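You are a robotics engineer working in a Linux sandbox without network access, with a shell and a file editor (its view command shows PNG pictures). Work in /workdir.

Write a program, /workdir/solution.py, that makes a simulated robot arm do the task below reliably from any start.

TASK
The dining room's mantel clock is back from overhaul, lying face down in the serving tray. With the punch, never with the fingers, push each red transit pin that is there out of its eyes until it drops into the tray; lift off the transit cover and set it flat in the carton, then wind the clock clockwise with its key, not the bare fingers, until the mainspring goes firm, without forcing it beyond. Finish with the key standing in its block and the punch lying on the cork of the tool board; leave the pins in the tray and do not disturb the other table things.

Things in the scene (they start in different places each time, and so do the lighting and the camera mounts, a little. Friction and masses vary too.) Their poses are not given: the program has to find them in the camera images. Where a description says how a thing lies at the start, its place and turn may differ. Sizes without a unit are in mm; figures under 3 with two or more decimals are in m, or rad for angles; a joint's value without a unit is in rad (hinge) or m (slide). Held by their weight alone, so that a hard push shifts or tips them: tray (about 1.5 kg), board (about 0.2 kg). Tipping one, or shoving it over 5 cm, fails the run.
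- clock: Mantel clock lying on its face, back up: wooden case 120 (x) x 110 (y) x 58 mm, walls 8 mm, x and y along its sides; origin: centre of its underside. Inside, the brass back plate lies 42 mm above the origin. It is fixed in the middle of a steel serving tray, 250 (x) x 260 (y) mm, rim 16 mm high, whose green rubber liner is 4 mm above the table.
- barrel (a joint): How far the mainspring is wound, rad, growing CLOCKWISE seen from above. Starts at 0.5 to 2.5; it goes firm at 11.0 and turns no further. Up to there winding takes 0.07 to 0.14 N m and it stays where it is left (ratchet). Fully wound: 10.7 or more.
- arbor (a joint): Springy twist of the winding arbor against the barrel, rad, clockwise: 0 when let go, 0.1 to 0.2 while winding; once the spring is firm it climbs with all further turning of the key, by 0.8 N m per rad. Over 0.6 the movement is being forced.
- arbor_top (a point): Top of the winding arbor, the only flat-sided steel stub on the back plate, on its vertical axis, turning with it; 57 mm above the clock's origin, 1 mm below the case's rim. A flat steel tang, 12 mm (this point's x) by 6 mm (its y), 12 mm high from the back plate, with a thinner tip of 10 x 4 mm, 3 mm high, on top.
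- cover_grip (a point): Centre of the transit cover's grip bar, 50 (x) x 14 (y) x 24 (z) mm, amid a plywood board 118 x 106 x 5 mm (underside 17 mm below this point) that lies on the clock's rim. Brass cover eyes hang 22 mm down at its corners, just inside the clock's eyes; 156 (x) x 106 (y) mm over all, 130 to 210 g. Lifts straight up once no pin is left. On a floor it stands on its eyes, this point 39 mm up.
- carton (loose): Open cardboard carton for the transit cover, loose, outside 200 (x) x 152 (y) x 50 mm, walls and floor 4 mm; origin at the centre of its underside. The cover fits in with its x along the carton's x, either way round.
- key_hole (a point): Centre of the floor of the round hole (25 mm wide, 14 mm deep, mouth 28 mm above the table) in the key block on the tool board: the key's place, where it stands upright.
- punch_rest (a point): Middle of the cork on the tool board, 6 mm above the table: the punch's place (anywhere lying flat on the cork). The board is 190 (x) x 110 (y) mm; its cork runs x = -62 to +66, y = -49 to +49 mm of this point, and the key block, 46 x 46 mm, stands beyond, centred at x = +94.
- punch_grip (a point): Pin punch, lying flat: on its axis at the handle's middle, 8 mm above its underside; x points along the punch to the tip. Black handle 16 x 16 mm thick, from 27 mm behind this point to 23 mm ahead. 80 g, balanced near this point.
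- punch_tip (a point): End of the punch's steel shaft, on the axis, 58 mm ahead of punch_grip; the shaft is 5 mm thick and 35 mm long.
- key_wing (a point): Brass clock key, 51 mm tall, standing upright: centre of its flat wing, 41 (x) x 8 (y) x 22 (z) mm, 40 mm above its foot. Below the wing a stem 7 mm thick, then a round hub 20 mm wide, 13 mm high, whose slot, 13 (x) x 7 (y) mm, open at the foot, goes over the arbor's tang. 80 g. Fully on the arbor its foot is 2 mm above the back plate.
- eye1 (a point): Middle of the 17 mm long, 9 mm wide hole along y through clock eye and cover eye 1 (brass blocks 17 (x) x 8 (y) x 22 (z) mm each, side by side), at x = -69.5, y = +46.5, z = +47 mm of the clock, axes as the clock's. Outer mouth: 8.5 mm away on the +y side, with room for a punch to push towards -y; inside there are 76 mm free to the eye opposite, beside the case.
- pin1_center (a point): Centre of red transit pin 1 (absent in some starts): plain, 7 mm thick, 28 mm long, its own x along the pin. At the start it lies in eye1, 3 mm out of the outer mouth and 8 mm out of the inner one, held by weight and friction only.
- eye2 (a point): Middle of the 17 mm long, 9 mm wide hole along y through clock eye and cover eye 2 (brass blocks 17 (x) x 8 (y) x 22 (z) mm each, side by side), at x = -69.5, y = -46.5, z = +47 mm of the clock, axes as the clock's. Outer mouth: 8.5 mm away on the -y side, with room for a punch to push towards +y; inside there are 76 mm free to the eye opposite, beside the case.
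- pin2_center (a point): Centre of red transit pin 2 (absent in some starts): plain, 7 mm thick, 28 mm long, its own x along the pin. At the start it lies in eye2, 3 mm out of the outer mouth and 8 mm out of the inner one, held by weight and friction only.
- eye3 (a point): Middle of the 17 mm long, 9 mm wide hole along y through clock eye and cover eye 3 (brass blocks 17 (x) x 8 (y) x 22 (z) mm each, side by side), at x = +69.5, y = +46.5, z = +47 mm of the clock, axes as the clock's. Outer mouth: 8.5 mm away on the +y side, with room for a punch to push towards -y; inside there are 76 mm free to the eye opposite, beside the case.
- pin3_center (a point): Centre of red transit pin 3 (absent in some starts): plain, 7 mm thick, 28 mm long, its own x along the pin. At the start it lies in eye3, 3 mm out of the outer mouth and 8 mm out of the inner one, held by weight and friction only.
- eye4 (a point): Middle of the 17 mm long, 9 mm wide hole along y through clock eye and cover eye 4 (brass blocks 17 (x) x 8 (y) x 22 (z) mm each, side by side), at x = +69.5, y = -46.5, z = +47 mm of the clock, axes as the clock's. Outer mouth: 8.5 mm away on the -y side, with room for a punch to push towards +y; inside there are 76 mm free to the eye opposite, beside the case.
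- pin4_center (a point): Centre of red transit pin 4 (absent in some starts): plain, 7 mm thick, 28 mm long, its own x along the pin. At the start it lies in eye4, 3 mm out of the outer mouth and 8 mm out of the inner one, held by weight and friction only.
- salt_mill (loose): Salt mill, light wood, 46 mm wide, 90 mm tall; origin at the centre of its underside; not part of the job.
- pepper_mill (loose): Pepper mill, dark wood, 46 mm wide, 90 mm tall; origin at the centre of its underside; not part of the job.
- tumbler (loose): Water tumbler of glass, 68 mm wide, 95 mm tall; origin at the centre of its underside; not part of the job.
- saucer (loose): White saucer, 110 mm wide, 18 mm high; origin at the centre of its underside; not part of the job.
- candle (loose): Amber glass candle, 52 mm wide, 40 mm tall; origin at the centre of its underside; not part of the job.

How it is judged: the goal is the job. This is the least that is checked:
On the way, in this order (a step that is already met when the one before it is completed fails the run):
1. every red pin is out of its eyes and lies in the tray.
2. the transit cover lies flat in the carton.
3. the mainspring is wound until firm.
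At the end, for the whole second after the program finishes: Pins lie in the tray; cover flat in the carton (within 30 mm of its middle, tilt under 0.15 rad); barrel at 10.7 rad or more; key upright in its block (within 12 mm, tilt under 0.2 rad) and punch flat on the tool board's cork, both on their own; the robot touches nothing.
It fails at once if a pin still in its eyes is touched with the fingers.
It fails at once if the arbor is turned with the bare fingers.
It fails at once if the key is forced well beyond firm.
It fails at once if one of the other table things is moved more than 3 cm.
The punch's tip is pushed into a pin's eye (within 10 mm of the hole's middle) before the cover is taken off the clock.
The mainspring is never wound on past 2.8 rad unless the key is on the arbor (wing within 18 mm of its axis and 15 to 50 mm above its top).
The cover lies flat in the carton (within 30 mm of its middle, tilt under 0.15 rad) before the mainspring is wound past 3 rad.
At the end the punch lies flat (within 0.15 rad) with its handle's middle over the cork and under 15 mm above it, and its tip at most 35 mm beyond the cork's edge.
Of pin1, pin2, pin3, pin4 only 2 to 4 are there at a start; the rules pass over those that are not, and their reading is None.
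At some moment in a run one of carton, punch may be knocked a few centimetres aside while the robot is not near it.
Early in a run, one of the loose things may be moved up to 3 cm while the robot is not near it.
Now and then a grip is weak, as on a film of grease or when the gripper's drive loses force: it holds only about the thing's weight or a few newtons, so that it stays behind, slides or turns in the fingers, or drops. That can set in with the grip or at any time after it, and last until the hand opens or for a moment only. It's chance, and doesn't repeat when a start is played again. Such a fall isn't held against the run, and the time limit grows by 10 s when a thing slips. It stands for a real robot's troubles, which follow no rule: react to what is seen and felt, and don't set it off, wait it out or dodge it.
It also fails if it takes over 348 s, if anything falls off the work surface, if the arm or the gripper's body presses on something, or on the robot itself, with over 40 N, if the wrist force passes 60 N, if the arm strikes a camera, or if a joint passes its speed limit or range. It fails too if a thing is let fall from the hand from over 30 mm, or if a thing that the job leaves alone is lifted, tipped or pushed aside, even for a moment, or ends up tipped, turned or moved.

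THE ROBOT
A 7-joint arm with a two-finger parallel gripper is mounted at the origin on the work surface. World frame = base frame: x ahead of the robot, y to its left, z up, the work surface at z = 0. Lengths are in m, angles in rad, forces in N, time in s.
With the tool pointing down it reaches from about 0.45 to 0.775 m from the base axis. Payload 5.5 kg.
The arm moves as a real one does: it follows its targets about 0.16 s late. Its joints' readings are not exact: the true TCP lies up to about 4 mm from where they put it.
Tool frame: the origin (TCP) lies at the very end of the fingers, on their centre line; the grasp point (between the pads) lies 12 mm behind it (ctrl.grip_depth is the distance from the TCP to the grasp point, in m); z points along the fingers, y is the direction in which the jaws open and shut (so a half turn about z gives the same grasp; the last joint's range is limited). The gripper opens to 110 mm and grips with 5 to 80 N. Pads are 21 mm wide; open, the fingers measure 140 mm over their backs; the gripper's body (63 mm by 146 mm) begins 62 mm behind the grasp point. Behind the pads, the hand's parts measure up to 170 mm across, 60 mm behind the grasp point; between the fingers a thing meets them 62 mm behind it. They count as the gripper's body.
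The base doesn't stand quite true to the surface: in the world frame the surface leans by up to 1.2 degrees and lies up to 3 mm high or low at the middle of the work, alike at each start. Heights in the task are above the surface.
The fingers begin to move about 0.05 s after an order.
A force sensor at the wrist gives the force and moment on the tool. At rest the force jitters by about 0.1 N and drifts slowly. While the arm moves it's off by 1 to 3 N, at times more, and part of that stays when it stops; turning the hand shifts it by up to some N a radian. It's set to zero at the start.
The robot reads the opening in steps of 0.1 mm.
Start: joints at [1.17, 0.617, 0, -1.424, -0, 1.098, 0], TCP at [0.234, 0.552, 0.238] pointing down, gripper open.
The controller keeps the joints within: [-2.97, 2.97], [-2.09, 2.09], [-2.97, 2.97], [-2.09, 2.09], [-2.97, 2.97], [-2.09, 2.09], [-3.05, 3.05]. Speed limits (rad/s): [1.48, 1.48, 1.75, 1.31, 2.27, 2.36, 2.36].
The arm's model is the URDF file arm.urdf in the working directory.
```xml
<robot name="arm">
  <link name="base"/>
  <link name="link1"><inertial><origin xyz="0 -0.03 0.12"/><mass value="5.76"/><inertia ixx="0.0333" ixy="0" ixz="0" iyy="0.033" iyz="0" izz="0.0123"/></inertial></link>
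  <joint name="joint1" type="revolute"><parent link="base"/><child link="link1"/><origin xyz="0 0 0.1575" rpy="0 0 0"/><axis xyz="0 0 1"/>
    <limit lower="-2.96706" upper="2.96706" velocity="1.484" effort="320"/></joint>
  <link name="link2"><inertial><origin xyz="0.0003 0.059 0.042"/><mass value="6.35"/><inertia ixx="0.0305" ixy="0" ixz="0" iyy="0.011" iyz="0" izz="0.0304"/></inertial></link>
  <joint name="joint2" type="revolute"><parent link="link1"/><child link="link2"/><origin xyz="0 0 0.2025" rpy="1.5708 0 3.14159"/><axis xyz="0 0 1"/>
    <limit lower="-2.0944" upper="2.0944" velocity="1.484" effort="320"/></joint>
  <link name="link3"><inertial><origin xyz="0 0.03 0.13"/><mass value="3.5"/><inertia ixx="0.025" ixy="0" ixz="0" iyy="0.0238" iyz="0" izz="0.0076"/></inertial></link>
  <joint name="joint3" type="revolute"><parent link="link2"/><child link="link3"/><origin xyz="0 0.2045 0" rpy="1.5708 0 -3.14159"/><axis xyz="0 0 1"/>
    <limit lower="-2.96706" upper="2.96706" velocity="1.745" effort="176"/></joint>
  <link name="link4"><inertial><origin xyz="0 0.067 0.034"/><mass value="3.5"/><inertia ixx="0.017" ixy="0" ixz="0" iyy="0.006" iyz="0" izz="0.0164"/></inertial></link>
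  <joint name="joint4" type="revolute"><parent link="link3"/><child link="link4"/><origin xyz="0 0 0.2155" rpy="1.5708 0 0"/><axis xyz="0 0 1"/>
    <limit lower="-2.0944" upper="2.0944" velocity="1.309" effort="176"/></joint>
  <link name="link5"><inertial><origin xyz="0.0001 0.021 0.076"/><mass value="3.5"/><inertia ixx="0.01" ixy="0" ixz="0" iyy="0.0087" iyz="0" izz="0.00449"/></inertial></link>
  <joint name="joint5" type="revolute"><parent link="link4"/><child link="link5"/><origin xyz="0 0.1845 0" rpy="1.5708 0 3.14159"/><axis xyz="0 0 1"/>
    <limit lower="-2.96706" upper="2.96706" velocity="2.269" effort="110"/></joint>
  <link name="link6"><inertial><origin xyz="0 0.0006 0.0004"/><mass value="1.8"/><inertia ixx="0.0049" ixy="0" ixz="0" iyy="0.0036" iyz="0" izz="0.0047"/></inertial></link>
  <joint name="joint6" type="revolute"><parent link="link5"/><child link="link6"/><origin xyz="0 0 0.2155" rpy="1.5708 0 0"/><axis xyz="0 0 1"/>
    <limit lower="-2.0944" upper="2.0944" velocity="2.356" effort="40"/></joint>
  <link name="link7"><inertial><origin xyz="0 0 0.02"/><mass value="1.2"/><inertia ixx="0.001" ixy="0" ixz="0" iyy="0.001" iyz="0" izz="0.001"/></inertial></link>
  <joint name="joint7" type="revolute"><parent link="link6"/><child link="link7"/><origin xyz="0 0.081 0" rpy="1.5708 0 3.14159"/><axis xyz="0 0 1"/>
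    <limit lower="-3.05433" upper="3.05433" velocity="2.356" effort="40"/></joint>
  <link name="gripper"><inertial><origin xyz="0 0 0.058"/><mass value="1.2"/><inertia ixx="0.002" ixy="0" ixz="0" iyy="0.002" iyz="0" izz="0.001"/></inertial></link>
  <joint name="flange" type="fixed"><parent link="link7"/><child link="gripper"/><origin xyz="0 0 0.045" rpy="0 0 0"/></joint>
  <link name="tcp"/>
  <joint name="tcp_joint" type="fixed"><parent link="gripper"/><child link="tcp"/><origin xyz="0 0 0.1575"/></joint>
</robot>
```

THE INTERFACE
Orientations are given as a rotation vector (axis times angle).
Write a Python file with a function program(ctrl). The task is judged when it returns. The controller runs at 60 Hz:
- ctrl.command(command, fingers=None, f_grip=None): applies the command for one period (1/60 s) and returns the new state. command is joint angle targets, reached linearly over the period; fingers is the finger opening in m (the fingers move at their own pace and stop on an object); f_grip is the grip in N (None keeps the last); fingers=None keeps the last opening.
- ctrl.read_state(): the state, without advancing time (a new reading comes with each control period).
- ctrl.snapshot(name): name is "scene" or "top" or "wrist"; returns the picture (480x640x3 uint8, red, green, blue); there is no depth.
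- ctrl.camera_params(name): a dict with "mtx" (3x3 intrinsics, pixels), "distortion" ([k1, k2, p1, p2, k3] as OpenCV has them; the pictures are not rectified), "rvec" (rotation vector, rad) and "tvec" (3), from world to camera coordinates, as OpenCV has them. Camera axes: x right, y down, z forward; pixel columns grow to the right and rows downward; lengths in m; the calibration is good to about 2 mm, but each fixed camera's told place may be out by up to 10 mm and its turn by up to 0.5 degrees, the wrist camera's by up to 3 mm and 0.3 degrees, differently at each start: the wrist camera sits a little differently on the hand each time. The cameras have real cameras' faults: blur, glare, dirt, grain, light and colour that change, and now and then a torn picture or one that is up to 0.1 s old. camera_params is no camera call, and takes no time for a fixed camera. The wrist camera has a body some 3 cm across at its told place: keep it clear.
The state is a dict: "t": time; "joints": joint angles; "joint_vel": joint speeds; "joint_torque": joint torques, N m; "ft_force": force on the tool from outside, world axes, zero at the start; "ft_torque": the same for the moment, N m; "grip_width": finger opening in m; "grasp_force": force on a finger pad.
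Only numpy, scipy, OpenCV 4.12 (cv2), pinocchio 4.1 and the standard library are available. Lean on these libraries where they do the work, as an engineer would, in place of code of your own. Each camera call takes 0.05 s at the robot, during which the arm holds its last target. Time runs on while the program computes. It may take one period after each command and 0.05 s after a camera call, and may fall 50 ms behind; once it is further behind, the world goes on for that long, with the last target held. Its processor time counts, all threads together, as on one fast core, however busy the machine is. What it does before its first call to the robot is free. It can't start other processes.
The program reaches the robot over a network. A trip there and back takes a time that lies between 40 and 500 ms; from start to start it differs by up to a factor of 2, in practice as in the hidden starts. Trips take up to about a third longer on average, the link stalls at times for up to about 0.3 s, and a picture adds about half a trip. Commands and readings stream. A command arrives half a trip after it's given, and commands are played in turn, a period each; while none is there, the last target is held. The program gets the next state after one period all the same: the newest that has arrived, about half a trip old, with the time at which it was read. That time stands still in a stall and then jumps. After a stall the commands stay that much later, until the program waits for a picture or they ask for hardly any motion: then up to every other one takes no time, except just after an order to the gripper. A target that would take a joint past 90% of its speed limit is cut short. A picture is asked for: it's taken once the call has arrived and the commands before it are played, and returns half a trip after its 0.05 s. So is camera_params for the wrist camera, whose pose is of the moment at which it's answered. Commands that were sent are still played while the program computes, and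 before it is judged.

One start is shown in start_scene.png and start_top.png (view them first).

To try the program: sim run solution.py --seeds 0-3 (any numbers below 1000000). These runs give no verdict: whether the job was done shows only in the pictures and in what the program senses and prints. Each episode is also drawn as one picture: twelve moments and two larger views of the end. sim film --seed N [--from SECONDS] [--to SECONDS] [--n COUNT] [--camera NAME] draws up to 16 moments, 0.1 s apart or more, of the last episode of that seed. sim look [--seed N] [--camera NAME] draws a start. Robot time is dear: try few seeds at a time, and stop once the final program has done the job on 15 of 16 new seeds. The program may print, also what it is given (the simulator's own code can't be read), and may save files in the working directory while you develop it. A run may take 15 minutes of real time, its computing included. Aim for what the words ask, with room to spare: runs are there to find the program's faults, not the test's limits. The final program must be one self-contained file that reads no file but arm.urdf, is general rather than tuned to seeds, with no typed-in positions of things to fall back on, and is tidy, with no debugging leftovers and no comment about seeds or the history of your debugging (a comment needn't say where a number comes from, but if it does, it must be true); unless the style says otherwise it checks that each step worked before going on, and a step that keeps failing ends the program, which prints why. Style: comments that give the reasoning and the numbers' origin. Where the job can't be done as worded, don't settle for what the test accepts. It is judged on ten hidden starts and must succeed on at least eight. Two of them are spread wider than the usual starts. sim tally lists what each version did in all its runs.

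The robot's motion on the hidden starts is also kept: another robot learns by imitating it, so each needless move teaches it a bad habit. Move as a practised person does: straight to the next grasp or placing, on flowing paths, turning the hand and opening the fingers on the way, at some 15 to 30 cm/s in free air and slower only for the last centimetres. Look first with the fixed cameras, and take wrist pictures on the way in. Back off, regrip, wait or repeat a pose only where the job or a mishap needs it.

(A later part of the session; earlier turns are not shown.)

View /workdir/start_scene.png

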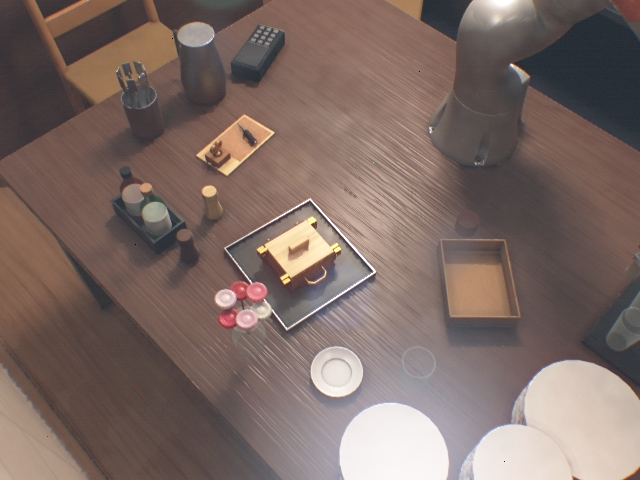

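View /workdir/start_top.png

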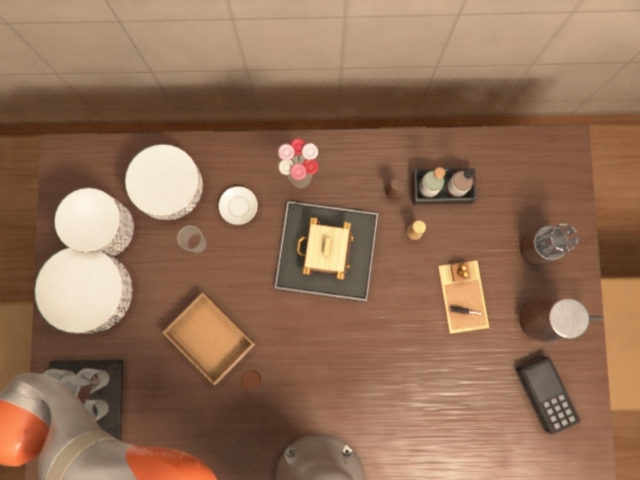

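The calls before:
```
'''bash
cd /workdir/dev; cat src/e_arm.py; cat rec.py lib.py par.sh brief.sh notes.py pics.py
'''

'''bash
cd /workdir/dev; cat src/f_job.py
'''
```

```text

# ---------------------------------------------------------------- the arm

FAST, NEAR, SLOW = 0.28, 0.10, 0.04     # m/s: free air, beside things, the last centimetres
TRAVEL = 140                            # mm: at this TCP height the key's foot clears the tumbler by 15
FIRM, GENTLE = 35, 12                   # N of grip; at 12 N a thing slides well before the 60 N limit
TWIST_LIMIT = 2.98                      # joint 7 stops at 3.05; the table's lean needs the rest
JOINT_SPEEDS = 0.7 * np.array([1.48, 1.48, 1.75, 1.31, 2.27, 2.36, 2.36])


class NotSeen(Failure):
    """A thing is not where it was looked for."""


class Slipped(Failure):
    """The thing in the hand has gone, or no longer sits as it was gripped."""


def twist_for(T):
    """Joint 7's angle for a downward hand pose."""
    return wrap(np.arctan2(T[1, 3], T[0, 3]) - yaw_of(T))


def between(A, B, share):
    """The hand pose a share of the way from A to B.

    Joint 7 cannot pass its limit, so it decides the way round.  Long moves
    swing round the base, which keeps them within the arm's reach.
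    """
    a, b = complex(*A[:2, 3]), complex(*B[:2, 3])
    xy = a * (b / a) ** share if abs(b - a) > 0.3 else a + share * (b - a)
    start, end = (np.r_[T[2, 3], np.clip(twist_for(T), -TWIST_LIMIT, TWIST_LIMIT), tilt_of(T)] for T in (A, B))
    z, twist, *tilt = start + share * (end - start)
    return placed((xy.real, xy.imag, z), np.angle(xy) - twist, tilt)


def raised(T, height):
    result = T.copy()
    result[2, 3] = height * MM
    return result


class Arm:
    """Streams smooth paths to the controller and keeps the latest readings."""

    def __init__(self, ctrl):
        self.ctrl, self.kinematics = ctrl, Kinematics()
        self.state = ctrl.read_state()
        self.target = np.array(self.state["joints"])
        self.recent = deque([self.state], 60)
        self.order, self.force = {}, None
        self.holding = None     # the finger opening at which the present grip closed
        self.lost_at = None     # the hand's pose when a thing last left it
        self.wrist_params = ctrl.camera_params("wrist")
        camera = rigid(self.wrist_params["tvec"], self.wrist_params["rvec"])
        self.scene = Scene(self.kinematics, inverse(camera @ self.kinematics.hand(self.target)))

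    def aim(self):
        """The hand's pose as commanded."""
        return self.scene.hand(self.target)

    def hand(self):
        """The hand's pose as last read."""
        return self.scene.hand(self.state["joints"])

    def mean(self, key, count=4):
        return np.mean([state[key] for state in list(self.recent)[-count:]], 0)

    def send(self, joints):
        self.target = joints
        self.state = self.ctrl.command(joints, **self.order)
        self.order = {}
        self.recent.append(self.state)

    def wait(self, seconds):
        for _ in range(round(seconds / PERIOD)):
            self.send(self.target)

    def arrived(self):
        return abs(self.state["joints"] - self.target).max() < 8e-4     # about half a millimetre

    def plan(self, legs, ease):
        """Joint targets, one per period, along legs (hand pose, speed[, turning speed]).

        Each leg is timed at constant speed; averaging over `ease` seconds then
        rounds the corners, the start and the stop.
        """
        offsets = self.scene.x[Scene.JOINTS]
        knots, times, here = [self.target + offsets], [0.0], self.aim()
        for goal, speed, *spin in legs:
            limits = np.r_[JOINT_SPEEDS[:6], spin or JOINT_SPEEDS[6]]
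            pieces = max(np.linalg.norm(seen_from(here, goal)) / 15, abs(twist_for(goal) - twist_for(here)) / 0.2)
            last = here
            for share in np.linspace(0, 1, 2 + int(pieces))[1:]:
                pose = between(here, goal, share)
                knots.append(self.kinematics.solve(pose, knots[-1]))
                times.append(times[-1] + max(np.linalg.norm(pose[:3, 3] - last[:3, 3]) / speed,
                                             np.max(abs(knots[-1] - knots[-2]) / limits), 1e-4))
                last = pose
            here = last
        kernel = np.hanning(round(ease / PERIOD) + 2)[1:-1]
        ticks = PERIOD * np.arange(2 - len(kernel), times[-1] / PERIOD + len(kernel))
        return np.array([np.convolve(np.interp(ticks, times, joint), kernel / kernel.sum(), "valid")
                         for joint in np.transpose(knots)]).T - offsets

    def move(self, *legs, guard=None, hold=None, ease=0.45):
        """Follow legs to their end (True), or until guard() is true (False), pausing while hold() is.

        A guarded move keeps watching until the arm, which runs late, has caught up.
        """
        path, index = self.plan(legs, ease), 0
        for _ in range(len(path) + 600):
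            if index >= len(path) and (not guard or index > len(path) + 60 or self.arrived()):
                return True
            if hold and hold():
                self.send(self.target)
            else:
                self.send(path[min(index, len(path) - 1)])
                index += 1
            if guard and guard():
                return False
            if self.lost():
                self.lost_at = self.hand()
                self.brake(path[min(index, len(path)) - 1:])
                raise Slipped("it left the fingers")
        raise Failure("the arm does not follow its targets")

    def arch(self, goal, height=TRAVEL, rise=0, after=()):
        """Legs to goal that keep to height (mm) on the way, after a straight rise (mm) or given legs."""
        legs = [(at(self.aim(), z=rise), NEAR)] if rise else list(after)
        start = legs[-1][0] if legs else self.aim()
        length = np.linalg.norm(goal[:2, 3] - start[:2, 3])
        for T, end in ((start, 0), (goal, 1)):
            climb = height * MM - T[2, 3]
            if climb > 0 and length > 0.1:
                legs.append((raised(between(start, goal, abs(end - min(0.35, 0.5 * climb / length))), height), FAST))
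        return legs + [(goal, FAST)]

    def lower(self, goal, clear, via=()):
        """Come straight down on goal from clear (mm) above it.

        Returns 0, or how far short (mm) something stopped the hand, which then eases off it.
        A hard touch passes 60 N long before the link reports it, so the grip is eased for the
        last 3 cm: a held thing that lands early just slides up between the fingers.
        """
        pressed = None

        def guard():
            nonlocal pressed
            distance = np.linalg.norm(seen_from(goal, self.aim()))
            if distance < 30 and self.holding is not None:
                self.squeeze(GENTLE)
            if distance < clear and not pressed:
                pressed = self.resistance(goal[:3, 2], 8)       # well over the sensor's 3 N error in motion
            return pressed and pressed()

        if self.move(*via, (at(goal, z=clear), FAST), (at(goal, z=12), NEAR), (goal, SLOW), guard=guard):
            return 0.0
        return max(seen_from(goal, self.ease_off())[2], 0.0)

    def ease_off(self):
        """Go back to just above where the hand last read; returns that reading."""
        touch = self.hand()
        self.move((at(touch, z=1), FAST), ease=0.1)
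        return touch

    def easiest(self, poses):
        """Of equally good hand poses, the one within joint 7's range that needs the least twist."""
        now = twist_for(self.aim())
        return min(poses, key=lambda T: abs(twist_for(T) - now) + 9 * (abs(twist_for(T)) > TWIST_LIMIT - 0.15))

    def either_way(self, T):
        return self.easiest((T, at(T, yaw=np.pi)))

    def brake(self, path):
        """Come smoothly to a stop along the rest of a path."""
        for position in np.cumsum(np.linspace(1, 0, 16)):
            self.send(np.array([np.interp(position, np.arange(len(path)), joint) for joint in path.T]))

    def resistance(self, direction, limit):
        """A guard: the force along direction has risen by limit (N) from now."""
        before = self.mean("ft_force", 10) @ direction
        return lambda: self.mean("ft_force") @ direction - before > limit

    def side_load(self, limit):
        """A guard: a sideways force at the fingertips has grown by limit (N) from now.

        It is read from the moment, which is far quieter than the force; the sensor
        is about 0.2 m above the fingertips.
        """
        before = self.mean("ft_torque", 10)[:2]
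        return lambda: np.linalg.norm(self.mean("ft_torque", 3)[:2] - before) / 0.2 > limit

    def lost(self):
        return self.holding is not None and self.state["grip_width"] < self.holding - 3 * MM

    def squeeze(self, force):
        if force != self.force:
            self.order, self.force = {"f_grip": force}, force

    def open(self, opening):
        """Order the fingers open; they move while the arm goes on."""
        self.order, self.holding = {"fingers": opening}, None

    def release(self, opening):
        """Open the fingers and wait until they are clear of the thing."""
        clear = min(self.state["grip_width"] + 3 * MM, opening - 1 * MM)
        self.open(opening)
        for _ in range(120):
            self.send(self.target)
            if self.state["grip_width"] > clear:
                return
        raise Failure("the fingers do not open")

    def grasp(self, thickness):
        """Close the fingers; returns whether they stopped on something of this thickness."""
        self.order, self.force = {"fingers": 0.0, "f_grip": FIRM}, FIRM
        start = self.state["grip_width"]
        for _ in range(150):
            self.send(self.target)
            before, width = self.recent[-min(5, len(self.recent))], self.state["grip_width"]
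            if width < start - 1 * MM and self.state["t"] > before["t"] + 0.04 \
                    and abs(width - before["grip_width"]) < 0.15 * MM:
                break
        if abs(width - thickness) < 2 * MM:
            self.holding = width
        return self.holding is not None

    def look(self, hidden=()):
        """A wrist picture, with the gripper and the hand-frame hulls in hidden masked out."""
        self.wait(0.4)      # the arm runs 0.16 s late, and a picture may be 0.1 s old
        view = View(self.ctrl.snapshot("wrist"), self.wrist_params)
        self.send(self.target)
        view.joints, view.opening = np.array(self.state["joints"]), self.state["grip_width"]
        if self.holding is None:
            self.scene.see_fingers(view)
        half = view.opening / MM / 2
        fingers = [box(-10.5, 10.5, s * half, s * (half + 15), 0, 60) for s in (1, -1)]
        for hull in (*fingers, *hidden):
            view.hide(view.project(apply(self.scene.hand_in_camera(), hull)))
        view.free[418:] = 0     # the gripper's body fills the rows from about 425 down
        return view

    def observe(self, what, read, hidden=()):
        """read(view)'s answer for a wrist picture; a picture may be spoilt, so there are three tries."""
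        for _ in range(3):
            answer = read(self.look(hidden))
            if answer is not None and answer is not False:
                return answer
        raise NotSeen(f"cannot make out {what}")

    def fixed_view(self, name):
        return View(self.ctrl.snapshot(name), self.ctrl.camera_params(name))


# ---- recording wrapper (development only)
import pickle as _pk, os as _os, time as _time
_LOG={'steps':[],'pics':[],'notes':[]}
class _Rec:
    def __init__(s,c): s.c=c; s.grip_depth=c.grip_depth; s.arm=None
    def command(s,q,**k):
        st=s.c.command(q,**k); _LOG['steps'].append((np.array(q),k,st)); return st
    def read_state(s): return s.c.read_state()
    def camera_params(s,n):
        p=s.c.camera_params(n); _LOG['p_'+n]=p; return p
    def snapshot(s,n):
        import sys
        im=s.c.snapshot(n); f=sys._getframe(1); a=f.f_locals.get('self'); st=s.c.read_state()
        _LOG['pics'].append(dict(cam=n,im=im,st=st,by=(f.f_back.f_back if f.f_back.f_code.co_name=='observe' else f.f_back).f_code.co_name,x=a.scene.x.copy(),P=a.scene.P.copy(),hold=a.holding,i=len(_LOG['steps']))); _LOG['mount']=a.scene.camera_on_hand
        return im
def _now(): return _LOG['steps'][-1][2]['t'] if _LOG['steps'] else 0
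def _fmt(r):
    if isinstance(r,np.ndarray) and r.shape==(4,4): return 'T%s yaw %.3f'%((r[:3,3]*1e3).round(1),yaw_of(r))
    if isinstance(r,(tuple,list)): return '('+', '.join(_fmt(x) for x in r)+')'
    if isinstance(r,(float,np.floating)): return '%.3f'%r
    if isinstance(r,np.ndarray): return str(r.round(4 if r.size<9 else 2)).replace('\n','') if r.size<11 else '.'
    return str(r) if isinstance(r,(str,int,bool,np.bool_,dict,set,type(None))) else '.'
def _trace(o,n):
    f=o[n] if isinstance(o,dict) else getattr(o,n)
    def g(*a,**k):
        try: r=f(*a,**k)
        except Exception as e:
            _LOG['notes'].append('%6.1f %s RAISED %r'%(_now(),n,e)); raise
        _LOG['notes'].append('%6.1f %s %s -> %s'%(_now(),n,' '.join(_fmt(x) for x in a if _fmt(x)!='.' and isinstance(x,(str,int,float,tuple)) and len(_fmt(x))<30),_fmt(r))); return r
    if isinstance(o,dict): o[n]=g
    else: setattr(o,n,g)
for _n in ('see',): _trace(Scene,_n)
_trace(Arm,'grasp');_trace(Arm,'lower')
_adj=adjust
def adjust(*a,**k):
    r=_adj(*a,**k)
    if r[2]<.7: _LOG['notes'].append('         low share %.2f of %d'%(r[2],len(a[1])))
    return r
for _n,_f in list(vars(Job).items()):
    if callable(_f) and not _n.startswith('_') and _n not in ('punch_pose','key_pose','cover_rest','turning','key_in_block','redness','plan_way_out','see_board','see_clock','check_punch'): _trace(Job,_n)
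for _n in list(globals()):
    if _n.startswith(('find_','pin_','measure_')) and _n!='find_edges': _trace(globals(),_n)
_program=program
def program(ctrl):
    try: _program(_Rec(ctrl))
    except Exception:
        import traceback; _LOG['notes'].append(traceback.format_exc()); print(traceback.format_exc()[-900:])
    finally:
        _pk.dump(_LOG,open('/workdir/dev/data/run_%s.pkl'%_TAG,'wb'))
import sys,time,pickle,glob,os
os.chdir('/workdir')
for f in sorted(glob.glob('dev/src/*.py')): exec(compile(open(f).read(),f,'exec'))
sys.path.insert(0,'dev')
from show import mont
cv2.setNumThreads(1);np.set_printoptions(precision=3,suppress=True,linewidth=170)
def disp(v,k=2): return cv2.resize((np.clip(v.image/1.3,0,1)**.7*255).astype('u1'),None,fx=k,fy=k,interpolation=cv2.INTER_CUBIC)
def draw(im,v,T,o,c=(0,255,0),k=2):
    for p in v.project(apply(T,o[:,:3])): cv2.circle(im,tuple(np.round(np.clip((p+.5)*k-.5,-99,9999)).astype(int).tolist()),1,c,-1)
def load(s): return pickle.load(open('dev/data/run_%s.pkl'%s,'rb'))
KIN=Kinematics()
def restore(L,i,after=False):
    p=L['pics'][i];v=View(p['im'],L['p_'+p['cam']]);st=L['steps'][min(p['i'],len(L['steps'])-1)][2];v.joints=st['joints'];v.opening=st['grip_width']
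    S=Scene(KIN,L['mount']);q=L['pics'][min(i+after,len(L['pics'])-1)];S.x=q['x'].copy();S.P=q['P'].copy();S.fingers_seen=True
    if p['cam']=='wrist':
        h=v.opening*500
        for s in(1,-1): v.hide(v.project(apply(S.hand_in_camera(),box(-10.5,10.5,s*h,s*(h+15),0,60))))
        v.free[418:]=0
    return v,S
def planim(v,T,hx,hy,r):
    p=v.plan(T,span(hx,r)[::-1],span(hy,r)[::-1]);return (np.clip(p/1.15,0,1)*255).astype('u1')
#!/bin/bash
cd /workdir; cat dev/src/*.py > solution.py; x=$1; shift
one(){ s=$1; { cat solution.py; [ "$x" != - ] && cat dev/$x; echo "_TAG='$s'"; cat dev/rec.py; } > dev/try_$s.py; sim run dev/try_$s.py --seeds $s > dev/data/out_$s.txt 2>&1; rm dev/try_$s.py; }
for s in "$@"; do one $s & done; wait
for s in "$@"; do grep -v "^1 run\|printed:" dev/data/out_$s.txt | sed 's/(forces smoothed.*limit)//'; done
cd /workdir/dev; python3 grip.py "$@"; python3 notes.py "$@" | grep -v "> None\|redness\|measure_wheel\|> True\|lower.*> 0.000\|punch_grip\|see_punch\|see_carton\|set_cover_down" | cut -c1-190
import pickle,sys
for s in sys.argv[1:]: print('== ',s);print('\n'.join(pickle.load(open('/workdir/dev/data/run_%s.pkl'%s,'rb'))['notes']))
from lib import *
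L=pickle.load(open('dev/data/run_%s.pkl'%sys.argv[1],'rb'));ims=[]
for i,p in enumerate(L['pics']):
    if p['cam']!='wrist' and len(sys.argv)<3 or i<3: continue
    if len(sys.argv)>2 and str(i) not in sys.argv[2].split(','): continue
    im=disp(View(p['im'],L['p_'+p['cam']]),1);cv2.putText(im,'%d %s %.1f'%(i,p['by'],p['st']['t']),(5,470),0,.7,(0,255,0),2);ims.append(im)
mont(ims,3 if len(ims)<13 else 4)
```

```text

# ---------------------------------------------------------------- the job

TRIES = 4
EYES = [(sx, sy) for sx in (1, -1) for sy in (1, -1)]       # signs of x and y in the clock's frame
PUNCH_GRIP = 5          # mm from the TCP up to the punch's axis: the fingertips stay 3 mm off the cork
COVER_GRIP = 67         # mm from the clock's origin up to the TCP: 4 mm above the cover's board
COVER_STANDING = 31     # mm from a floor up to the TCP when the cover stands on it: 39 - 8
KEY_GRIP = 11           # mm from the TCP up to the wing's centre: the pads cover the whole wing
KEY_SEATED = 44         # mm from the clock's origin up to the foot of the key when it is fully on


class Job:
    def __init__(self, ctrl):
        self.arm = Arm(ctrl)
        self.scene = self.arm.scene
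        self.pins = set(EYES)       # eyes that may still hold a pin
        self.way_out = []           # legs that take the punch out of an eye, to begin the next move with
        self.turned = 0.0           # rad of winding so far; never less than the barrel has really turned

    def run(self):
        self.survey()
        self.unpin(look_first=True)
        self.uncover()
        self.wind_clock()
        self.tidy_punch()

    # ------------------------------------------------------------ first look

    def survey(self):
        """Rough poses from the fixed cameras."""
        views = [self.arm.fixed_view(name) for name in ("top", "scene")]
        self.arm.look()
        top = views[0]
        clock = locate(views, TRAY_PATTERN, HALF_TURN)
        carton = locate(views, CARTON_PATTERN, HALF_TURN, [clock])
        middle = locate(views, BOARD_PATTERN, HALF_TURN, [clock, carton])

        def plausibility(board):    # the key block at one end, the punch within the cork
            near = span(0.006, 0.002)
            return match(top, top.told @ at(board, 94), BLOCK_PATTERN, near, near)[1] \
                + 2 * match(top, top.told @ board, PUNCH_PATTERN, span(0.036, 0.002), span(0.046, 0.002), FULL_TURN)[1]

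        board = max((at(at(middle, z=6, yaw=turn), -25) for turn in (0, np.pi)), key=plausibility)
        for name, T in (("clock", at(clock, z=4)), ("carton", carton), ("board", board)):
            self.scene.place(name, T)
        self.top_clock, self.top_carton = clock, carton
        near = span(0.05, 0.002)
        self.punch = at(board @ match(top, top.told @ board, PUNCH_PATTERN, near, near, FULL_TURN)[0], z=8)
        self.key_turn = None

    def see_board(self, view):
        """Find the board, and the first time which way round it lies and how the key is turned."""
        scene = self.scene
        if self.key_turn is not None:
            return scene.see(view, "board", np.vstack([BOARD, CORK, BLOCK]), 0.015, 0.05)
        rough = at(scene.pose("board"), 25)
        if not scene.see(view, "board", BOARD, 0.035, 0.1):
            return False
        # The top camera's error is much the same at the clock.
        scene.place("clock", rigid((at(scene.pose("board"), 25) - rough)[:3, 3] * (1, 1, 0)) @ scene.pose("clock"))
        zoomed, board = scene.zoom(view), scene.in_camera(view, "board")
        as_is, reverse = (search(zoomed, T, np.vstack([CORK, BLOCK]), MM * grid(span(1, 1), span(1, 1), [0]))[1]
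                          for T in (board, at(board, 50, yaw=np.pi)))
        if reverse > as_is + 0.05:
            scene.place("board", at(scene.pose("board"), 50, yaw=np.pi))
            return self.see_board(view)
        self.key_turn, _ = find_wing(zoomed, at(board, *KEY_PLACE))
        return True

    # ------------------------------------------------------------ the punch

    def see_punch(self, view, near, reach):
        """The frame of the punch lying within reach (m) of a place, or None."""
        scene = self.scene
        zoomed, world = scene.zoom(view), scene.world_in_camera(view)
        floor = scene.ground(near)
        for _ in range(2):      # once more if it turns out to lie on another level
            found, score = find_punch(zoomed, world @ floor, reach)
            punch = at(scene.ground(floor @ found), z=8)
            if abs(seen_from(floor, punch)[2] - 8) < 3:
                break
            floor, reach = at(punch, z=-8), 0.02
        return punch if score > 0.27 else None

    def punch_grip(self):
        """A hand pose for the punch in which the fingers stay 2.5 mm above all around it."""
        fingers = grid(span(12, 4), np.r_[-np.arange(14, 34, 2), np.arange(14, 34, 2)], [0])
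        body = grid(span(33, 11), span(77, 11), [72])
        options = []
        for dx in (0, 12, -12):
            for dy in (0, 4, -4):
                grip = at(self.punch, dx, dy, -PUNCH_GRIP)
                lift = max(0, 2.5 - self.scene.headroom(apply(grip, MM * np.vstack([fingers, body]))).min())
                options.append((lift + 0.1 * abs(dx) + 0.3 * abs(dy), lift, at(grip, z=lift)))
        _, lift, grip = min(options, key=lambda option: option[0])
        if lift > 10:       # the pads would have less than 3 mm of the handle
            raise Failure("the punch lies where the fingers cannot get at it")
        return grip

    def take_punch(self):
        """Grip the punch with its tip towards the wrist camera, where the tip can be watched."""
        arm, scene = self.arm, self.scene
        for _ in range(TRIES):
            board, ground = scene.pose("board"), scene.ground(self.punch)
            by_board = np.linalg.norm(seen_from(board, ground)[:2]) < 100
            # The first picture of the board should show all of it.
            spot = at(board, 15, yaw=yaw_of(ground) - yaw_of(board)) if self.key_turn is None else ground
            watch = at(spot, -25, 0, 110)
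            arm.open(0.032)
            arm.move(*arm.arch(watch, 110, rise=np.clip(-seen_from(watch, arm.aim())[2] - 20, 0, 40)))
            self.punch = arm.observe("the punch", lambda view: (not by_board or self.see_board(view))
                                     and self.see_punch(view, self.punch, 0.08))
            grip = self.punch_grip()
            # Joint 7 falls 0.3 rad short of a full circle; the closing fingers turn the punch by the rest.
            if arm.lower(grip, 65) < 5 and arm.grasp(0.016):
                self.held, self.held_x = rigid(MM * seen_from(arm.aim(), self.punch) * (1, 0, 1)), None
                self.gripped = self.held
                return
        raise Failure("cannot pick up the punch")

    def check_punch(self, view):
        """Measure the held punch.  Seen from above, a dipped tip looks like a small slide, so
        after any slide its height is unknown and it must be gripped anew."""
        zoomed, T = self.scene.zoom(view), self.scene.hand_in_camera() @ self.gripped
        first = self.held_x is None
        x, score = measure_slide(zoomed, T, PUNCH_ENDS, 0 if first else self.held_x)
        if score < 0.25 or (abs(x) > 2.5 if first else abs(x - self.held_x) > 1.05):
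            raise Slipped("the punch has moved in the fingers")
        if first:       # only against the pale cover can the shaft's sides be told from its highlights
            motion, share = refine(zoomed, at(T, x), PUNCH_SHAFT, (0, 0.2, 0, 0, 0, 0.02))
            self.held_x, self.held = x, at(self.gripped, x) @ (motion if share > 0.7 else np.eye(4))

    def lay_punch(self, drop=1.0):
        """Lay the punch along the middle of the cork, where a knock is least likely to push it off."""
        arm, board = self.arm, self.scene.pose("board")
        rest = arm.easiest([at(at(board, 2, 0, 8 + drop, turn), -15) @ inverse(self.gripped) for turn in (0, np.pi)])
        legs, self.way_out = self.way_out or [(at(arm.aim(), z=30), NEAR)], []
        if arm.lower(rest, 60, arm.arch(at(rest, z=75), after=legs)) > 25:
            raise Failure("something is in the way on the cork")
        arm.release(0.032)
        self.punch = rest @ self.gripped

    def recover_punch(self):
        """After a slip: lay the punch down if it is still held, else find where it has fallen."""
        arm = self.arm
        try:
            arm.wait(0.2)
            if arm.state["grip_width"] > 3 * MM:        # held still, if only by the shaft
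                arm.holding = arm.state["grip_width"]
                return self.lay_punch(drop=5)
        except Slipped:
            pass
        if np.linalg.norm(seen_from(self.punch, arm.lost_at)) > 45:     # else it merely stayed behind
            self.punch = self.look_for("the punch", lambda view, spot: self.see_punch(view, spot, 0.13))

    def look_for(self, what, read):
        """Look down from high up on the place where a thing left the fingers, and then around it."""
        arm = self.arm
        spot, legs, self.way_out = self.scene.ground(arm.lost_at), self.way_out, []
        arm.open(0.05)
        for dx, dy in ((0, 0), (0, 120), (0, -120), (100, 0), (-100, 0)):
            place = at(spot, dx, dy)
            arm.move(*legs, (at(place, -35, 0, 190), FAST))
            legs = []
            answer = read(arm.look(), place)
            if answer is not None:
                return answer
        raise Failure(f"{what} has dropped and cannot be found")

    def punch_on_cork(self):
        board = self.scene.pose("board")
        (x, y, _), (u, v, _) = seen_from(board, self.punch), seen_from(board, at(self.punch, 58))
        return abs(x - 2) < 64 - 8 and abs(y) < 49 - 8 and abs(u - 2) < 64 + 15 and abs(v) < 49 + 15

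    def tidy_punch(self):
        """Put the punch back if it has been knocked off the cork."""
        for _ in range(TRIES):
            if self.punch_on_cork():
                return
            self.take_punch()
            try:
                self.lay_punch(drop=3)      # it may have lain aslant on the board's edge
                self.arm.move((at(self.arm.aim(), z=30), NEAR), (at(self.arm.aim(), -15, 0, 90), FAST))
                self.punch = self.arm.observe("the punch", lambda view: self.see_punch(view, self.punch, 0.05))
            except Slipped:
                self.recover_punch()
        raise Failure("the punch does not stay on the cork")

    # ------------------------------------------------------------ the pins

    def unpin(self, look_first):
        """Take the punch, empty the eyes in self.pins and lay the punch back."""
        for _ in range(TRIES + 1):
            self.take_punch()
            try:
                x, y, _ = seen_from(self.scene.pose("board"), self.punch)
                if abs(x) > 64 or abs(y) > 50:
                    raise Slipped("it did not lie flat on the board, so its tip's height is in doubt")
                self.push_pins(look_first)
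                return self.lay_punch()
            except Slipped:
                self.recover_punch()
                if not self.pins:
                    return
        raise Failure("the pins cannot be pushed out")

    def punch_pose(self, eye, gap, lift=0.0):
        """Hand pose with the punch on an eye's axis, its tip gap (mm) outside the outer mouth."""
        sx, sy = eye
        punch = at(self.scene.pose("clock"), 69.5 * sx, (55 + gap + 58) * sy, 47 + lift, -sy * np.pi / 2)
        tip = punch @ rigid(mm(58, 0, 0))
        return tip @ rigid(-apply(self.held, mm(58, 0, 0)))

    def see_clock(self, reach, turn=0.0):
        """A picture, with the punch in hand, in which both the clock and the punch were found."""
        def read(view):
            self.check_punch(view)
            for part, _ in PUNCH_PARTS:
                view.hide(view.project(apply(self.scene.hand_in_camera() @ self.held, part)))
            return self.scene.see(view, "clock", COVERED_CLOCK, reach, turn) and view
        return self.arm.observe("the clock", read)

    def redness(self, view, eye):
        return pin_redness(self.scene.zoom(view), self.scene.in_camera(view, "clock"), eye)

    def push_pins(self, look_first):
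        arm, scene = self.arm, self.scene
        clock = scene.pose("clock")
        side = int(np.sign(seen_from(clock, arm.aim())[1]))
        arm.move(*arm.arch(at(clock, 0, 58 * side, 133, -side * np.pi / 2), rise=30))
        view = self.see_clock(0.035, 0.1)
        if look_first:      # a shaded pin gives as little as 0.05 from up here, the bare liner about 0
            self.pins = {eye for eye in self.pins if self.redness(view, eye) > 0.02}
        while self.pins:
            here = arm.aim()
            eye = min(self.pins, key=lambda eye: (eye[1] != side, np.linalg.norm(seen_from(here, self.punch_pose(eye, 11)))))
            ready, legs = self.punch_pose(eye, 11), self.way_out
            if legs and eye[1] == side:     # sideways, in a low bow over the clock's carrying handle
                legs = legs[:1] + [(at(between(legs[0][0], ready, 0.5), -4, 0, 15), FAST)]
            else:                           # over the cover's grip bar, whose top is 91 mm up
                legs = arm.arch(at(ready, -6, 0, 45), 120, after=legs)
            self.way_out, side = [], eye[1]
            arm.move(*legs, (ready, 0.2))
            self.push_pin(eye)
            self.pins.remove(eye)

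    def push_pin(self, eye):
        """From just outside an eye, push its pin out if it has one."""
        arm = self.arm
        # The shaft has 2 mm of play each way and its height is the least certain.
        for attempt, lift in enumerate((0, 2.5, -2.5)):
            self.plan_way_out(eye)
            view = self.see_clock(0.012 if attempt else 0.004)
            if attempt == 0 and self.redness(view, eye) < 0.06:     # from here a pin gives 0.19 or more
                return
            # The pin slides with next to no force, the whole tray with about 3 N.  The tip goes
            # 7 mm beyond the 17 mm hole, which leaves the pin nothing to hang on.
            if arm.move((self.punch_pose(eye, 6, lift), SLOW), (self.punch_pose(eye, -3, lift), 0.02),
                        (self.punch_pose(eye, -24, lift), SLOW), guard=arm.side_load(1.8), ease=0.25):
                return self.plan_way_out(eye, lift)
            arm.move((self.punch_pose(eye, 11, lift), NEAR), ease=0.25)
        raise Slipped("the punch does not enter the eye")

    def plan_way_out(self, eye, lift=0.0):
        """Straight back until the tip is well clear, since the corner is rounded; then up."""
        out = self.punch_pose(eye, 22, lift)
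        self.way_out = [(out, NEAR), (at(out, z=45), FAST)]

    # ------------------------------------------------------------ the cover

    def uncover(self):
        """Move the cover from the clock into the carton."""
        cover = None        # its frame once it has left its seat; the clock's while it sits there
        for attempt in range(TRIES + 1):
            try:
                if cover is not None:
                    self.take_loose_cover(cover)
                elif not self.take_cover(trust_pictures=attempt == 0):
                    self.unpin(look_first=False)
                    continue
                cover = self.set_cover_down()
< truncated lines 283-340 >
...lambda view: scene.see(view, "carton", CARTON, 0.05, 0.3) and view,
                           [apply(self.held, hull) for hull in hulls])

    def set_cover_down(self):
        """Lower the cover into the carton and let go; returns its frame as then seen."""
        arm, scene = self.arm, self.scene
        try:
            self.see_carton()
        except NotSeen:     # knocked meanwhile: get out of the top camera's way and look again
            arm.move((raised(between(arm.aim(), arm.either_way(scene.pose("clock")), 1), 175), FAST))
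            arm.wait(0.2)
            self.follow_carton()
            self.carry_cover([])
            self.see_carton()
        # Its eyes pass the rim when the hand is 45 mm from the end.
        if arm.lower(self.cover_rest(), 65) > 25:
            raise Failure("the cover does not go into the carton")
        arm.release(0.034)
        expected = arm.aim() @ self.held
        try:
            return arm.observe("the cover", lambda view: self.measure_cover(view, expected, 0.008))
        except NotSeen:
            arm.lost_at = arm.aim()
            arm.move((at(arm.aim(), z=60), NEAR))
            raise Slipped("the cover is not where it was let go") from None

    def measure_cover(self, view, rough, reach):
        """The cover's frame (as the clock's when it is seated) near a rough one, or None."""
        zoomed, world = self.scene.zoom(view), self.scene.world_in_camera(view)
        T = world @ rough
        shifts = grid(span(reach, reach / 8), span(reach, reach / 8), span(reach, reach / 2))
        T, _ = search(zoomed, T, visible(zoomed, T, COVER), shifts, span(0.06, 0.03), 2)
        for _ in range(3):
            motion, share = refine(zoomed, at(T, z=63), moved(rigid(mm(0, 0, -63)), visible(zoomed, T, COVER)),
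                                   (4, 4, 4, 0.05, 0.05, 0.05))
            T = at(at(T, z=63) @ motion, z=-63)
        return inverse(world) @ T if share > 0.55 else None

    def see_loose_cover(self, view, spot):
        """The frame of the cover dropped near a spot, level or leaning on something; or None."""
        zoomed, world, near = self.scene.zoom(view), self.scene.world_in_camera(view), span(0.12, 0.004)
        # Standing on the table its top is 27 mm up, on the carton's rim or the clock some 50 more.
        levels = [at(spot, z=height) for height in (30, 55, 80)]
        found = [(*match(zoomed, world @ level, COVER_PATTERN, near, near, HALF_TURN), level) for level in levels]
        for T, _, level in sorted(found, key=lambda item: -item[1]):
            for lean in ((0, 0), (0.25, 0), (-0.25, 0), (0, 0.25), (0, -0.25)):
                cover = self.measure_cover(view, at(level @ T @ placed(tilt=lean), z=-63), 0.012)
                if cover is not None:
                    return cover
        return None

    def take_loose_cover(self, cover):
        arm = self.arm
        grip = arm.either_way(at(cover, z=COVER_GRIP))
        arm.open(0.04)
        arm.move(*arm.arch(at(grip, -40, 0, 70)))
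        cover = arm.observe("the cover", lambda view: self.measure_cover(view, cover, 0.012))
        grip = arm.either_way(at(cover, z=COVER_GRIP + 2))
        short = arm.lower(grip, 40)
        if short > 10 or not arm.grasp(0.014):
            arm.lost_at = arm.aim()
            arm.release(0.04)
            arm.move((at(arm.aim(), z=50), NEAR))
            raise Slipped("the cover's grip bar was missed")
        self.held = rigid(mm(0, 0, -COVER_GRIP - 2 - short))
        self.carry_cover([(rigid(mm(0, 0, 50)) @ grip, NEAR)])

    def in_carton(self, cover):
        """Standing on the carton's floor (its eyes end 36 mm above its frame) and level."""
        carton = self.scene.pose("carton")
        x, y, z = seen_from(carton, at(cover, z=36))
        return abs(x) < 22 and abs(y) < 22 and z < 4 + 8 and cover[:3, 2] @ carton[:3, 2] > np.cos(0.1)

    # ------------------------------------------------------------ the key

    def wind_clock(self):
        arm, scene = self.arm, self.scene
        # On the way to the key, look at the tang, so that the hand can arrive turned to it.
        clock = scene.pose("clock")
        passing = between(arm.aim(), arm.either_way(self.key_in_block()), 0.5)
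        arm.move(*arm.arch(at(at(clock, z=110, yaw=yaw_of(passing) - yaw_of(clock)), -70), rise=55))
        self.arbor, self.tang_votes = None, []
        arm.observe("the arbor", self.see_arbor)
        self.take_key()
        self.fit_key()
        self.wind()
        self.return_key()

    def see_arbor(self, view):
        """Place the arbor; of the ten ways the tang may point, take the best over all pictures."""
        found = find_arbor(self.scene.zoom(view), self.scene.in_camera(view, "clock"))
        if found is None:
            return False
        centre, yaws, sharpness = found
        self.tang_votes.append((yaws, sharpness))
        totals = sum(votes[abs(wrap(seen - yaws[:, None], np.pi)).argmin(1)] for seen, votes in self.tang_votes)
        ways = yaws[np.argsort(-totals)]
        if self.arbor is None:      # of the two ways round, the one that leaves joint 7 the longer stroke
            twists = [twist_for(self.scene.pose("clock") @ placed((*centre, 0), ways[0] + turn)) for turn in (0, np.pi)]
            yaw = ways[0] + np.pi * np.argmin([twist + 9 * (twist < 0.35 - TWIST_LIMIT) for twist in twists])
        else:
            yaw = yaw_of(self.arbor)
        self.tang_ways = yaw + wrap(ways - yaw, np.pi)
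        self.arbor = placed((*centre, 0), self.tang_ways[0])
        return True

    def key_in_block(self):
        return at(self.scene.pose("board"), *KEY_PLACE, self.key_turn)

    def take_key(self):
        arm, scene = self.arm, self.scene
        for attempt in range(TRIES):
            grip = arm.either_way(at(self.key_in_block(), z=-KEY_GRIP))
            arm.open(0.03)
            arm.move(*arm.arch(at(grip, -60, 0, 72), rise=30 * (attempt > 0)))
            view = arm.observe("the tool board", lambda view: self.see_board(view) and view)
            self.key_turn, _ = find_wing(scene.zoom(view), at(scene.in_camera(view, "board"), *KEY_PLACE))
            grip = arm.either_way(at(self.key_in_block(), z=-KEY_GRIP))
            if arm.lower(grip, 40) < 5 and arm.grasp(0.008):
                self.held = rigid(mm(0, 0, KEY_GRIP + seen_from(arm.hand(), grip)[2]))
                try:
                    return arm.move(*arm.arch(at(self.key_pose(80), -85), rise=30))
                except Slipped:
                    if seen_from(grip, arm.lost_at)[2] > 45:
                        raise Failure("the key has dropped on its way to the clock") from None
        raise Failure("cannot pick up the key")

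    def key_pose(self, foot, dx=0.0, dy=0.0):
        """Hand pose with the key in line with the tang, its foot (mm) above the clock's origin."""
        return at(self.scene.pose("clock") @ self.arbor, dx, dy, foot + 40) @ inverse(self.held)

    def check_key(self, view):
        """Measure the held key by its hub, which shows against the liner."""
        scene = self.scene
        zoomed, gripped = scene.zoom(view), rigid(self.held[:3, 3] * (0, 0, 1))
        T = scene.hand_in_camera() @ gripped
        hub = silhouette(zoomed, T, KEY_HUB, 1.5)
        hub = visible(zoomed, T, hub)
        x, _ = measure_slide(zoomed, T, hub, 0)
        motion, share = refine(zoomed, at(T, x), hub, (1, 0.2, 0, 0, 0, 0))
        if share > 0.6:
            # A key that has slid down seems to have moved forward, by 0.5 mm for each mm.
            self.held = at(gripped, z=-x / 0.5) if x > 2 else at(gripped, x) @ motion

    def fit_key(self):
        """Set the key on the tang: the slot takes the tang's tip 1.5 mm off centre, its shoulder 0.5 mm."""
        arm = self.arm
        offsets = [(0, 0), (0, 0), (0.9, 0), (-0.9, 0), (0, 0.8), (0, -0.8), (0, 0), (0, 0)]
        for attempt, (dx, dy) in enumerate(offsets):
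            if attempt in (0, 1, 6, 7):
                if attempt:
                    arm.move((self.key_pose(75), NEAR), (at(self.key_pose(80), -85), FAST))
                arm.observe("the arbor", lambda view: self.check_key(view) or self.see_arbor(view))
                if attempt >= 6:    # the tang may point at a neighbouring tooth after all
                    self.arbor = placed(self.arbor[:3, 3], self.tang_ways[attempt - 5])
                arm.move((self.key_pose(72, dx, dy), 0.2), (self.key_pose(60, dx, dy), SLOW), ease=0.35)
            else:
                arm.move((self.key_pose(59, dx, dy), SLOW), ease=0.2)
            # The tip's top is at 57 and the shoulder at 54.  A touch is felt some 0.4 s late,
            # so the key passes them at 7 mm/s.
            seat = self.key_pose(KEY_SEATED + 1, dx, dy)
            arm.squeeze(GENTLE)
            if arm.move((self.key_pose(52, dx, dy), 0.007), (seat, 0.02), guard=arm.resistance(seat[:3, 2], 6), ease=0.2):
                return
            deepest, touch = arm.aim(), arm.ease_off()
            # What the hand went on after the touch, less a millimetre or two of lag, the key slid up.
            self.held[2, 3] += MM * max(0, seen_from(deepest, touch)[2] - 1.5)
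            if seen_from(seat, touch)[2] < 4:       # past the shoulder: on
                return
        raise Failure("the key does not go on the arbor")

    def turning(self, angle, spin):
        """Legs that turn the hand clockwise by angle about the key's axis."""
        key = self.arm.aim() @ self.held
        return [(at(key, yaw=-part) @ inverse(self.held), NEAR, spin)
                for part in np.linspace(0, angle, 2 + int(abs(angle) / 0.4))[1:]]

    def wind(self):
        """Wind in strokes as long as joint 7 allows, until the spring is felt to be firm."""
        arm = self.arm
        up = arm.aim()[:3, 2]
        arm.squeeze(FIRM)
        zero = arm.mean("ft_torque", 10) @ up

        def torque():
            return arm.mean("ft_torque") @ up - zero

        def prised():       # a weak grip lets the wing lever the fingers apart
            return arm.state["grip_width"] > arm.holding + 1.5 * MM

        def outrun():       # should the link stall, stay within 0.2 rad of what has been felt
            return self.turned + arm.target[6] - start > 8.4 and arm.target[6] - arm.state["joints"][6] > 0.2

        for _ in range(10):
            start = arm.target[6]
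            room = TWIST_LIMIT - 0.02 - twist_for(arm.aim())
            # The barrel starts at 2.5 at most and goes firm at 11, so 8 rad can be wound briskly.
            brisk = np.clip(8.0 - self.turned, 0, room)
            legs = self.turning(room, 0.4)
            count = round(len(legs) * brisk / room)
            legs = [(T, speed, 1.6) for T, speed, _ in legs[:count]] + legs[count:]
            # Winding takes 0.14 N m at most, and forcing begins at 0.48 N m (0.6 rad of twist).
            arm.move(*legs, guard=lambda: torque() > 0.2 or prised(), hold=outrun, ease=0.3)
            slipped, felt = prised(), arm.state["joints"][6]
            if slipped:
                felt = next((state["joints"][6] for state in reversed(arm.recent)
                             if state["grip_width"] < arm.holding + 0.3 * MM), start)
            elif torque() > 0.2:
                arm.move(*self.turning(felt + 0.05 - arm.target[6], 1.0), ease=0.1)
                arm.wait(0.35)
            # Let go, the arbor springs back by its twist, 1 rad for 0.8 N m.
            twist = 0.1 if slipped else np.clip(torque() / 0.8, 0, 0.45)
            back = arm.target[6] - felt + twist if slipped else twist
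            self.turned += arm.target[6] - start - back
            if not slipped and torque() > 0.19 and self.turned > 7.5:
                return arm.move(*self.turning(-back - 0.1, 1.0), ease=0.25)
            if self.turned > 14:
                break
            arm.release(0.054)      # the 41 mm wing passes between the fingers
            half_turn = np.pi * (twist_for(arm.aim()) - back - np.pi > -TWIST_LIMIT)
            arm.move(*self.turning(-back - half_turn, 1.65), ease=0.35)
            arm.wait(0.2)
            zero = arm.mean("ft_torque", 10) @ up
            self.regrip_key()
        raise Failure("the mainspring does not go firm")

    def regrip_key(self):
        """Grip the key where it stands on the arbor."""
        arm = self.arm
        axis = seen_from(self.scene.pose("clock"), arm.aim())[2]
        depth = KEY_SEATED + 40 - axis
        if abs(depth - KEY_GRIP) > 3:
            arm.move((at(arm.aim(), z=depth - KEY_GRIP), SLOW), ease=0.25)
            arm.wait(0.2)
            depth = KEY_GRIP
        self.held[2, 3] = depth * MM
        if not arm.grasp(0.008):
            raise Failure("the key's wing is not between the fingers")

    def return_key(self):
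        arm, scene = self.arm, self.scene

        def rest():     # 1 mm above the hole's floor, the camera turned so that it sees the cork too
            return arm.easiest([at(scene.pose("board"), 94, 0, KEY_PLACE[2] + 1, turn) @ inverse(self.held)
                                for turn in np.pi * np.arange(0.5, 1.6, 0.125)])

        for _ in range(TRIES):
            seat = arm.aim()
            try:
                arm.move(*arm.arch(at(rest(), z=75), after=[(at(seat, z=14), SLOW), (at(seat, z=40), NEAR)]))
                break
            except Slipped:
                if seen_from(seat, arm.lost_at)[2] > 45:
                    raise Failure("the key has dropped on its way back") from None
                arm.release(0.03)
                arm.lower(seat, 30)
                self.regrip_key()
        else:
            raise Failure("the key does not come off the arbor")
        hub = [apply(self.held, KEY_HUB[0][0])]
        view = arm.observe("the tool board", lambda view: self.see_board(view) and view, hub)
        # A knock happens only while the robot is away, so what is seen now holds to the end.
        punch = self.see_punch(view, at(scene.pose("board"), 2), 0.11)
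        if arm.lower(rest(), 35) > 10:      # the hole is 14 mm deep
            raise Failure("the key does not go into its block")
        arm.release(0.03)
        if punch is not None:
            self.punch = punch
            if not self.punch_on_cork():
                return
        key = arm.aim() @ self.held
        arm.move((at(arm.aim(), z=30), NEAR), (at(arm.aim(), -20, 0, 80), FAST))
        arm.observe("the key standing in its block", lambda view: find_wing(
            scene.zoom(view), scene.world_in_camera(view) @ key)[1] > 0.25)
        if punch is None:
            arm.lost_at = self.punch
            self.punch = self.look_for("the punch", lambda view, spot: self.see_punch(view, spot, 0.13))


def program(ctrl):
    cv2.setNumThreads(1)    # computing time is counted over all threads
    try:
        Job(ctrl).run()
        print("Done: pins in the tray, cover in the carton, clock wound, key and punch put back.")
    except Failure as reason:
        print("Stopped:", reason)
```

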